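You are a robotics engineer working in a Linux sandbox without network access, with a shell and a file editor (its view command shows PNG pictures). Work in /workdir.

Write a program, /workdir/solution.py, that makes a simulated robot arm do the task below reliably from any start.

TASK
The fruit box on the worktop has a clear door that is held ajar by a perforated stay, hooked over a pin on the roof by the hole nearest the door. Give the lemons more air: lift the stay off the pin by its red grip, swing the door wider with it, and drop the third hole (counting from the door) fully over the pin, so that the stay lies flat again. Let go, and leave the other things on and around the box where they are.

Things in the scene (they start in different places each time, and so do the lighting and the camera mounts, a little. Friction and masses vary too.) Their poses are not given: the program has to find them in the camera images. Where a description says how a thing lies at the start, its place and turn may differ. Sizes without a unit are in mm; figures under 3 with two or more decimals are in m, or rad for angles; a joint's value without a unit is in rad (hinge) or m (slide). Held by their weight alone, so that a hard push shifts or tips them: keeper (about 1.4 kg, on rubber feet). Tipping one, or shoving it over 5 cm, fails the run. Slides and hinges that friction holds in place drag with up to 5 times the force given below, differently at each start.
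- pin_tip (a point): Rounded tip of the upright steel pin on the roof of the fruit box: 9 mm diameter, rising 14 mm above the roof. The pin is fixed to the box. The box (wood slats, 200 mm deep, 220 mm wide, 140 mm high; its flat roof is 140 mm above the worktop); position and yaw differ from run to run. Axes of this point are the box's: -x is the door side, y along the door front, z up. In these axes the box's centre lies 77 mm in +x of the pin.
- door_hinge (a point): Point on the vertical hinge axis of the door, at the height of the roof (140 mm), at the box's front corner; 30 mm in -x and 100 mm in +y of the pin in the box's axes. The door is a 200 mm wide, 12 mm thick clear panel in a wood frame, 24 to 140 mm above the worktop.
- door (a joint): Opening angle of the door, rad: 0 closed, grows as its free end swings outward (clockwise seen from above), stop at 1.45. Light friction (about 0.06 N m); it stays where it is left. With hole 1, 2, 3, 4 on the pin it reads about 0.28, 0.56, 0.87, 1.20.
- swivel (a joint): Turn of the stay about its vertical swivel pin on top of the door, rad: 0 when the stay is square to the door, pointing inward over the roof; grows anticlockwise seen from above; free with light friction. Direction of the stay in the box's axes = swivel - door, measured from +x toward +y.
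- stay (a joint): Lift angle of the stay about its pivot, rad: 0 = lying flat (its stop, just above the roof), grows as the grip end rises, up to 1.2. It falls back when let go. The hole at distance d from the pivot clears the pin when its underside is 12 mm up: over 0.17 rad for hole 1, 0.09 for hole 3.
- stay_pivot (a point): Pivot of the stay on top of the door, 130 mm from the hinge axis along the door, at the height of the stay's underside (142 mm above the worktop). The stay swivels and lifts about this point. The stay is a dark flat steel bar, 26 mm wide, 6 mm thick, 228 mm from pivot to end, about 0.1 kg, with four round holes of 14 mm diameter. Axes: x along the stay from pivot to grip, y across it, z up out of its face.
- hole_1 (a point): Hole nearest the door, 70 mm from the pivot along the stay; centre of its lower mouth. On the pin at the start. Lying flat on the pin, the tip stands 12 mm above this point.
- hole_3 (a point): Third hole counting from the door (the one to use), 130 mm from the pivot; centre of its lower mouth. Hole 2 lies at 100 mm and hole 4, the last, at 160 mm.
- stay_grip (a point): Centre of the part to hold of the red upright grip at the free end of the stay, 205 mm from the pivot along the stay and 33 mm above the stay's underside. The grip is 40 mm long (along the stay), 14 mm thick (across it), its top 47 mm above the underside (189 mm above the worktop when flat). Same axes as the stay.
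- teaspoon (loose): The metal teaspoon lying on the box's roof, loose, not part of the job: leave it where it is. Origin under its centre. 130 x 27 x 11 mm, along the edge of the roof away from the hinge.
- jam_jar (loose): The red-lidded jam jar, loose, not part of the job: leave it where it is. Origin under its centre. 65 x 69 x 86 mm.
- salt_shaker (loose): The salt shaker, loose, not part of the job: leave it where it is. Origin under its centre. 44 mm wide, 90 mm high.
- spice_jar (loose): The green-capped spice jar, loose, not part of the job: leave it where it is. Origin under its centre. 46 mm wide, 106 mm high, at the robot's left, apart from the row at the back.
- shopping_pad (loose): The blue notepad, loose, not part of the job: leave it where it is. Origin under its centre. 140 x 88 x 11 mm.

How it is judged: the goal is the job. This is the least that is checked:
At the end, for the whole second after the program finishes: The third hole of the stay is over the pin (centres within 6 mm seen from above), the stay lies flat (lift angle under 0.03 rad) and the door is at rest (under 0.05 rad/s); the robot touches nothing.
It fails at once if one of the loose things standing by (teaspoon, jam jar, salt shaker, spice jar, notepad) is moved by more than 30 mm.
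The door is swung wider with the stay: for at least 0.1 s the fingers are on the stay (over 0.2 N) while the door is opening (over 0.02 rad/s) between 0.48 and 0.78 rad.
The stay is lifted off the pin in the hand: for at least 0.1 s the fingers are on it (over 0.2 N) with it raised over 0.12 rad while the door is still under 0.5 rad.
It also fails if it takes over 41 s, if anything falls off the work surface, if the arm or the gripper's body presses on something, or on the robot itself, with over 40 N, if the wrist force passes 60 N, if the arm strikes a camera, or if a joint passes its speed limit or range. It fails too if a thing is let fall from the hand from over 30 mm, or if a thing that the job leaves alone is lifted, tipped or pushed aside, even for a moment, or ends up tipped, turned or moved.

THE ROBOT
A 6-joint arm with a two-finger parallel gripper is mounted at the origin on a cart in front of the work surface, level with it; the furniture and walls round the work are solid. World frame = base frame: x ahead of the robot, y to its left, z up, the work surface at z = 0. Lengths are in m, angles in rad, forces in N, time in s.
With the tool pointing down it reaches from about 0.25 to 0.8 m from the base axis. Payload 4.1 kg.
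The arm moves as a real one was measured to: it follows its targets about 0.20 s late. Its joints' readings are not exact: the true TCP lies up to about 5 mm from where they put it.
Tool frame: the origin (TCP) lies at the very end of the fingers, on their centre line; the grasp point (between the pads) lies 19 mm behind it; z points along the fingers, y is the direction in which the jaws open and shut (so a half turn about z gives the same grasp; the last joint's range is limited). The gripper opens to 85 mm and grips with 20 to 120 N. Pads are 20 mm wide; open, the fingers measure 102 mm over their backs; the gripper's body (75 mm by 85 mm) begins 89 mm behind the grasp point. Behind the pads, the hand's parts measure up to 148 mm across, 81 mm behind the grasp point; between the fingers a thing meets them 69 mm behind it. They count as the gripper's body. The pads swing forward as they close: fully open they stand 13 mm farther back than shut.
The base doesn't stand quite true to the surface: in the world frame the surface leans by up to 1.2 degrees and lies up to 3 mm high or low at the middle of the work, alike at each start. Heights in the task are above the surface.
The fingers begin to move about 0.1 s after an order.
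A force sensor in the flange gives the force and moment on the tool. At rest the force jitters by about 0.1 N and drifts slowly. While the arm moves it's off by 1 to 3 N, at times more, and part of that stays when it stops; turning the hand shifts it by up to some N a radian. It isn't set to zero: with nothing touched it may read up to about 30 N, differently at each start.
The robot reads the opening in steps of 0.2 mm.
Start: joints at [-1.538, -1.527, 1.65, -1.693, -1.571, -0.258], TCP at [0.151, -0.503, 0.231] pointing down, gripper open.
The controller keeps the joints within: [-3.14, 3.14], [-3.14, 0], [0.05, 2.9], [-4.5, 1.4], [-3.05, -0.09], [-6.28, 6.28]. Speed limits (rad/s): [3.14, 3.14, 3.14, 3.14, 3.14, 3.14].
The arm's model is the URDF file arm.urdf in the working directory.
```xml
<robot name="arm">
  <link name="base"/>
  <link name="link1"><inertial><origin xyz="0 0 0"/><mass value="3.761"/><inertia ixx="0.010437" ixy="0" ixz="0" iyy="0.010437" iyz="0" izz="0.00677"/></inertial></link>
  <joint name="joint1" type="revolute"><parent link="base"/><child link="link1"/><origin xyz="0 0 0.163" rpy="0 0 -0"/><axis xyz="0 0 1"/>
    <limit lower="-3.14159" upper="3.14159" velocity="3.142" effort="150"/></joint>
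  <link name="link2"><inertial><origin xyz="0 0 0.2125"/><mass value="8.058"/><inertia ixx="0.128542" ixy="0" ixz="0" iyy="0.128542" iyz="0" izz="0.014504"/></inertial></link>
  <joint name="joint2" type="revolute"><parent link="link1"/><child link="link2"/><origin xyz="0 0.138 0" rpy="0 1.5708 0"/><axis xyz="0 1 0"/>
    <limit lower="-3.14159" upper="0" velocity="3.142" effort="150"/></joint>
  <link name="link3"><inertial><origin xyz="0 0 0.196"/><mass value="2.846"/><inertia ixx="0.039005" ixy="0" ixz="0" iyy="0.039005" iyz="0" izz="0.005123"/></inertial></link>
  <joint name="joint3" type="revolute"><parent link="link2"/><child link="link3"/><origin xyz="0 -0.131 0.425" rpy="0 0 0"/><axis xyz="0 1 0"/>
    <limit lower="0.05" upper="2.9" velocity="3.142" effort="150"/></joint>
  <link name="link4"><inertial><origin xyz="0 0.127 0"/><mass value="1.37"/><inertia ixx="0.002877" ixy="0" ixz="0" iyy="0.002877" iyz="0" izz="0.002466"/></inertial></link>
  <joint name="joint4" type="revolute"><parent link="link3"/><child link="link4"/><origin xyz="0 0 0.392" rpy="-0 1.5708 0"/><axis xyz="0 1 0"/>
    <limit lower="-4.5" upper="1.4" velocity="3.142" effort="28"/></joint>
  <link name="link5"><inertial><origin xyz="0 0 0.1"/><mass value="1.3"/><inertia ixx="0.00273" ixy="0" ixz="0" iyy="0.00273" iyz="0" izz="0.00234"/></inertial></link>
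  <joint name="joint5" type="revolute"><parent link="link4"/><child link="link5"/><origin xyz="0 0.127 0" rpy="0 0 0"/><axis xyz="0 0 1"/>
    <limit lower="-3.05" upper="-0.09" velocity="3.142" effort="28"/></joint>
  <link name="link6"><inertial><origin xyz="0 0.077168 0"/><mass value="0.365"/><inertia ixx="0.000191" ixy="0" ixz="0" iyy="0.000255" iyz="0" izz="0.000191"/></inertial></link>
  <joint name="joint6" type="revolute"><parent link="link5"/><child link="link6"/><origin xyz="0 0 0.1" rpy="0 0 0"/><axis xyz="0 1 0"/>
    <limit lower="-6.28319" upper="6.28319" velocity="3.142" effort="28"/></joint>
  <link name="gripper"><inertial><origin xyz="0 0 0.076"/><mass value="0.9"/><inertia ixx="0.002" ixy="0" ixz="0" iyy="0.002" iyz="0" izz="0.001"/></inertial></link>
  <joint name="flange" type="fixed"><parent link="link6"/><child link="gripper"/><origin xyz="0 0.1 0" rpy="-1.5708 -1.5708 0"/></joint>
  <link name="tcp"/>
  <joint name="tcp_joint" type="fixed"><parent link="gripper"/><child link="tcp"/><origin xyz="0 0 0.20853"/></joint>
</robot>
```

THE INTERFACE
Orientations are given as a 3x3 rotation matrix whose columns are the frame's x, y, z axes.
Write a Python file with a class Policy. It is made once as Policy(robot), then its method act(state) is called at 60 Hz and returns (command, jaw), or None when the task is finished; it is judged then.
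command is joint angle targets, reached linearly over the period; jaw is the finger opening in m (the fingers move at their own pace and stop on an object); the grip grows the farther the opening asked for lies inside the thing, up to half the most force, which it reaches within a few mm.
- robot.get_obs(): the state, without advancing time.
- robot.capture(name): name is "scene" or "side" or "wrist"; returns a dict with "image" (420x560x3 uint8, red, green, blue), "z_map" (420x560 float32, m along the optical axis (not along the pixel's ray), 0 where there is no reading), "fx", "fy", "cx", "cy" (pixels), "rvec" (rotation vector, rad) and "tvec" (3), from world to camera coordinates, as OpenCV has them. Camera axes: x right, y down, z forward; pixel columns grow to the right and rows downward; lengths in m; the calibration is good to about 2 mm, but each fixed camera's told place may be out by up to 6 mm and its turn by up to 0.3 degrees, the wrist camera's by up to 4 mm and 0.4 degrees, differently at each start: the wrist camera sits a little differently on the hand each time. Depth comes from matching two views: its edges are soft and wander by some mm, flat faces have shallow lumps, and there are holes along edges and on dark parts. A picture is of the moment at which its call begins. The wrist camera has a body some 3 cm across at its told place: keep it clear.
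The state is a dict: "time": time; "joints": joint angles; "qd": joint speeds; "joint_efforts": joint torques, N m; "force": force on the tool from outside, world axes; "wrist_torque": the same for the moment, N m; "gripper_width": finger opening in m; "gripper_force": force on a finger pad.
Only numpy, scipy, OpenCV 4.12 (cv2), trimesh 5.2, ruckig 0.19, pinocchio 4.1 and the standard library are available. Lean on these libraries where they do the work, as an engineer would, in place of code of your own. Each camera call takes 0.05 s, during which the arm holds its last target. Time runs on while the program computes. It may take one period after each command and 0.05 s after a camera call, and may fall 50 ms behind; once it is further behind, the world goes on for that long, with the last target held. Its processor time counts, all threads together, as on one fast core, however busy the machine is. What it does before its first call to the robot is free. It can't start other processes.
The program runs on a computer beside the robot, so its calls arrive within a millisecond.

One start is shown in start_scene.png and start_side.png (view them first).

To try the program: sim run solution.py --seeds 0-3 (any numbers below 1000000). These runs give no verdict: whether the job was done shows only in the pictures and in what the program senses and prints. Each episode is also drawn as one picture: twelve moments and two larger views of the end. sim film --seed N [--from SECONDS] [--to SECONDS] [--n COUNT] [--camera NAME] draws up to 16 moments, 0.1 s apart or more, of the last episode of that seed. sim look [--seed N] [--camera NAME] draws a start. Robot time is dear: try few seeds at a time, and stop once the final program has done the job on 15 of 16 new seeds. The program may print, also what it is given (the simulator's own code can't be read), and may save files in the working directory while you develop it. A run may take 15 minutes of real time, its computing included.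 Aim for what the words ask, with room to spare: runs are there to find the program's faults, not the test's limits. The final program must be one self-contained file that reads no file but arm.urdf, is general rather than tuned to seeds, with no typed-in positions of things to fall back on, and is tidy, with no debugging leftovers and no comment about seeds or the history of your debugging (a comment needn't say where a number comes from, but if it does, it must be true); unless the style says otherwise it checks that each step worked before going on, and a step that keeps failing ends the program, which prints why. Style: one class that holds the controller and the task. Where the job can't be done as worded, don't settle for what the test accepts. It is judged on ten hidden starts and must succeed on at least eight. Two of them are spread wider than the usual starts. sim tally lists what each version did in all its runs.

View /workdir/start_scene.png

View /workdir/start_side.png

```bash
cd /workdir; ls -la; sim --help; sim run --help; sim look --help; sim film --help; nproc
```

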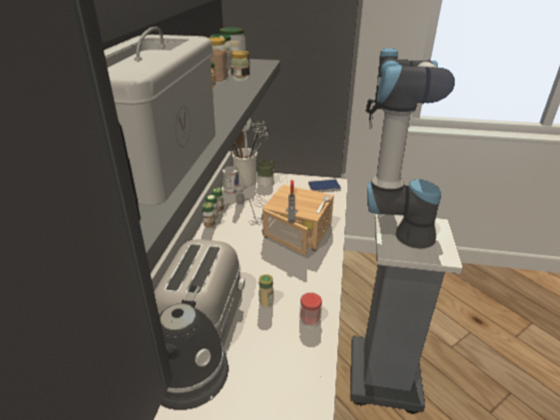

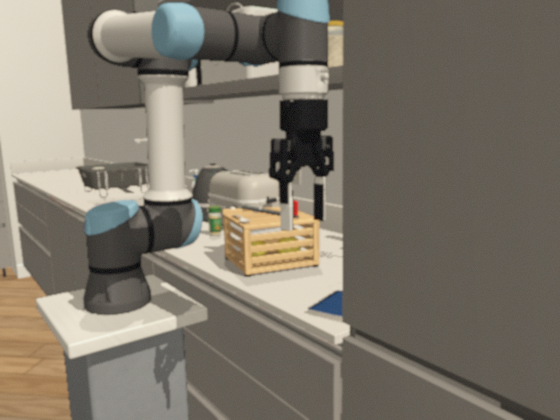

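```text
total 652
drwxr-xr-x  3 agent agent   4096 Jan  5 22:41 .
drwxr-xr-x 23 root  root    4096 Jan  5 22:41 ..
-rw-r--r--  1 agent agent   2854 Jan  1  1970 arm.urdf
drwxr-xr-x  2 agent agent   4096 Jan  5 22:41 pics
-rw-r--r--  1 agent agent 314116 Jan  1  1970 start_scene.png
-rw-r--r--  1 agent agent 333055 Jan  1  1970 start_side.png
usage: sim [-h] {run,look,film,tally} ...

positional arguments:
  {run,look,film,tally}

options:
  -h, --help            show this help message and exit
usage: sim run [-h] [--seeds SEEDS] [--film] program

positional arguments:
  program

options:
  -h, --help     show this help message and exit
  --seeds SEEDS
  --film
usage: sim look [-h] [--seed SEED] [--camera CAMERA]

options:
  -h, --help       show this help message and exit
  --seed SEED
  --camera CAMERA
usage: sim film [-h] [--seed SEED] [--from START] [--to STOP] [--n N]
                [--camera CAMERA]

options:
  -h, --help       show this help message and exit
  --seed SEED
  --from START
  --to STOP
  --n N
  --camera CAMERA
4
```

```bash
cd /workdir; ls pics; sim tally; for s in 1 2 3; do sim look --seed $s; done; sim look --seed 1 --camera wrist
cat > p0.py <<'E'
import numpy as np, pickle, time
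class Policy:
    def __init__(s, robot):
        s.r=robot
    def act(s, st):
        d={n:s.r.capture(n) for n in ("scene","side","wrist")}
        d['st']=st
        print(st)
        for n in ("scene","side","wrist"):
            print(n,{k:v for k,v in d[n].items() if k not in('image','z_map')})
        pickle.dump(d,open('/workdir/d0_%d.pkl'%(time.time()*1000),'wb'))
        return None
E
sim run p0.py --seeds 0-3; ls
```

```text
no runs yet
picture: /workdir/pics/look_1.png
picture: /workdir/pics/look_2.png
picture: /workdir/pics/look_3.png
picture: /workdir/pics/look_4.png
seed 0: ran (1.45 s)
  peaks (forces smoothed over 0.04 s; joint_speed as a share of its limit): {'wrist_N': 0.03, 'joint_speed': 0.0}
  printed:
    {'time': 0.0, 'joints': array([-1.538124, -1.527108,  1.649652, -1.693188, -1.5708  , -0.258168]), 'qd': array([ 0.00158083, -0.0010481 , -0.00269725, -0.001307  , -0.00198774,
            0.0001961 ]), 'joint_efforts': array([-1.73299877e-01, -2.48856599e+01, -2.29684707e+01, -2.56747670e+00,
           -3.23953291e-02,  1.73939827e-02]), 'force': array([  4.82686017,   9.19634465, -15.39871734]), 'wrist_torque': array([ 0.31624663, -0.01904076,  0.08902044]), 'gripper_force': 0.0, 'gripper_width': 0.085505}
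    scene {'fx': 418.4437990782057, 'fy': 418.4437990782057, 'cx': 273.7089467456705, 'cy': 208.88555024834025, 'rvec': array([ 0.15722519, -2.6697742 ,  1.46820193]), 'tvec': array([0.5349199 , 0.07835963, 1.63123429])}
    side {'fx': 495.26333778494256, 'fy': 495.26333778494256, 'cx': 274.82790426600315, 'cy': 213.77246170213124, 'rvec': array([ 1.68653123, -0.57272503,  0.45630706]), 'tvec': array([-0.37928661,  0.20440438,  1.17574862])}
    wrist {'fx': 322.6915251044228, 'fy': 322.6915251044228, 'cx': 282.8348475108504, 'cy': 207.80647428333654, 'rvec': array([-0.44795538,  3.05513573,  0.35371005]), 'tvec': array([-0.0134567 ,  0.48190703,  0.54441253])}
seed 1: ran (1.45 s)
  peaks (forces smoothed over 0.04 s; joint_speed as a share of its limit): {'wrist_N': 0.03, 'joint_speed': 0.0}
  printed:
    {'time': 0.0, 'joints': array([-1.5381  , -1.527084,  1.649604, -1.693224, -1.570788, -0.258084]), 'qd': array([-0.00051291,  0.00042784, -0.00225069, -0.00017291,  0.00383848,
            0.00283791]), 'joint_efforts': array([-1.63902149e-01, -2.49424879e+01, -2.29470219e+01, -2.56104086e+00,
            1.54933979e-02,  4.04158445e-02]), 'force': array([ 1.34714271, -8.82481047, -3.97232342]), 'wrist_torque': array([0.03419346, 0.00109069, 0.02731032]), 'gripper_force': 0.0, 'gripper_width': 0.085505}
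    scene {'fx': 418.4437990782057, 'fy': 418.4437990782057, 'cx': 273.7089467456705, 'cy': 208.88555024834025, 'rvec': array([ 0.21828429, -2.66801297,  1.45749536]), 'tvec': array([0.58724096, 0.07881474, 1.6339373 ])}
    side {'fx': 495.26333778494256, 'fy': 495.26333778494256, 'cx': 274.82790426600315, 'cy': 213.77246170213124, 'rvec': array([ 1.71881904, -0.56789939,  0.45726276]), 'tvec': array([-0.38900597,  0.19173828,  1.17314032])}
    wrist {'fx': 322.6915251044228, 'fy': 322.6915251044228, 'cx': 282.8348475108504, 'cy': 207.80647428333654, 'rvec': array([-0.44795538,  3.05513573,  0.35371005]), 'tvec': array([-0.01345748,  0.48190746,  0.54441053])}
seed 2: ran (1.45 s)
  peaks (forces smoothed over 0.04 s; joint_speed as a share of its limit): {'wrist_N': 0.03, 'joint_speed': 0.0}
  printed:
    {'time': 0.0, 'joints': array([-1.538052, -1.527084,  1.649628, -1.693188, -1.570824, -0.25806 ]), 'qd': array([-0.00089048, -0.00146252,  0.00226015,  0.00104551,  0.00237141,
           -0.0020302 ]), 'joint_efforts': array([ -0.17314419, -24.98068835, -22.97016433,  -2.56834063,
            -0.02846302,  -0.03115766]), 'force': array([ -0.36161496,  -3.31538972, -13.23010969]), 'wrist_torque': array([ 0.06443679, -0.19987831,  0.05006532]), 'gripper_force': 0.0, 'gripper_width': 0.085505}
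    scene {'fx': 418.4437990782057, 'fy': 418.4437990782057, 'cx': 273.7089467456705, 'cy': 208.88555024834025, 'rvec': array([ 0.21759438, -2.67584819,  1.46061726]), 'tvec': array([0.55082374, 0.09173174, 1.6290839 ])}
    side {'fx': 495.26333778494256, 'fy': 495.26333778494256, 'cx': 274.82790426600315, 'cy': 213.77246170213124, 'rvec': array([ 1.68921067, -0.55637713,  0.44858885]), 'tvec': array([-0.38140841,  0.22484929,  1.171293  ])}
    wrist {'fx': 322.6915251044228, 'fy': 322.6915251044228, 'cx': 282.8348475108504, 'cy': 207.80647428333654, 'rvec': array([-0.44795538,  3.05513573,  0.35371005]), 'tvec': array([-0.01345555,  0.48191142,  0.54440772])}
seed 3: ran (1.45 s)
  peaks (forces smoothed over 0.04 s; joint_speed as a share of its limit): {'wrist_N': 0.03, 'joint_speed': 0.0}
  printed:
    {'time': 0.0, 'joints': array([-1.538088, -1.527084,  1.649592, -1.6932  , -1.570752, -0.258096]), 'qd': array([-1.38909694e-03,  1.40688005e-03,  6.66125715e-04,  1.64820859e-03,
           -6.13031150e-05, -1.31918178e-03]), 'joint_efforts': array([-2.09415597e-01, -2.50448688e+01, -2.29799275e+01, -2.51972108e+00,
           -8.01288224e-03, -6.15547772e-03]), 'force': array([4.35825813, 0.02923351, 0.49833427]), 'wrist_torque': array([-0.01317881, -0.05428649,  0.04346813]), 'gripper_force': 0.0, 'gripper_width': 0.085505}
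    scene {'fx': 418.4437990782057, 'fy': 418.4437990782057, 'cx': 273.7089467456705, 'cy': 208.88555024834025, 'rvec': array([ 0.23725954, -2.67661184,  1.4748757 ]), 'tvec': array([0.5569915 , 0.1097724 , 1.64031772])}
    side {'fx': 495.26333778494256, 'fy': 495.26333778494256, 'cx': 274.82790426600315, 'cy': 213.77246170213124, 'rvec': array([ 1.72191164, -0.52990631,  0.48982798]), 'tvec': array([-0.38746016,  0.17797429,  1.18527207])}
    wrist {'fx': 322.6915251044228, 'fy': 322.6915251044228, 'cx': 282.8348475108504, 'cy': 207.80647428333654, 'rvec': array([-0.44795538,  3.05513573,  0.35371005]), 'tvec': array([-0.01345619,  0.48190814,  0.54441171])}
4 run
arm.urdf
d0_1799215431336.pkl
d0_1799215431458.pkl
d0_1799215431606.pkl
d0_1799215432166.pkl
p0.py
pics
start_scene.png
start_side.png
```

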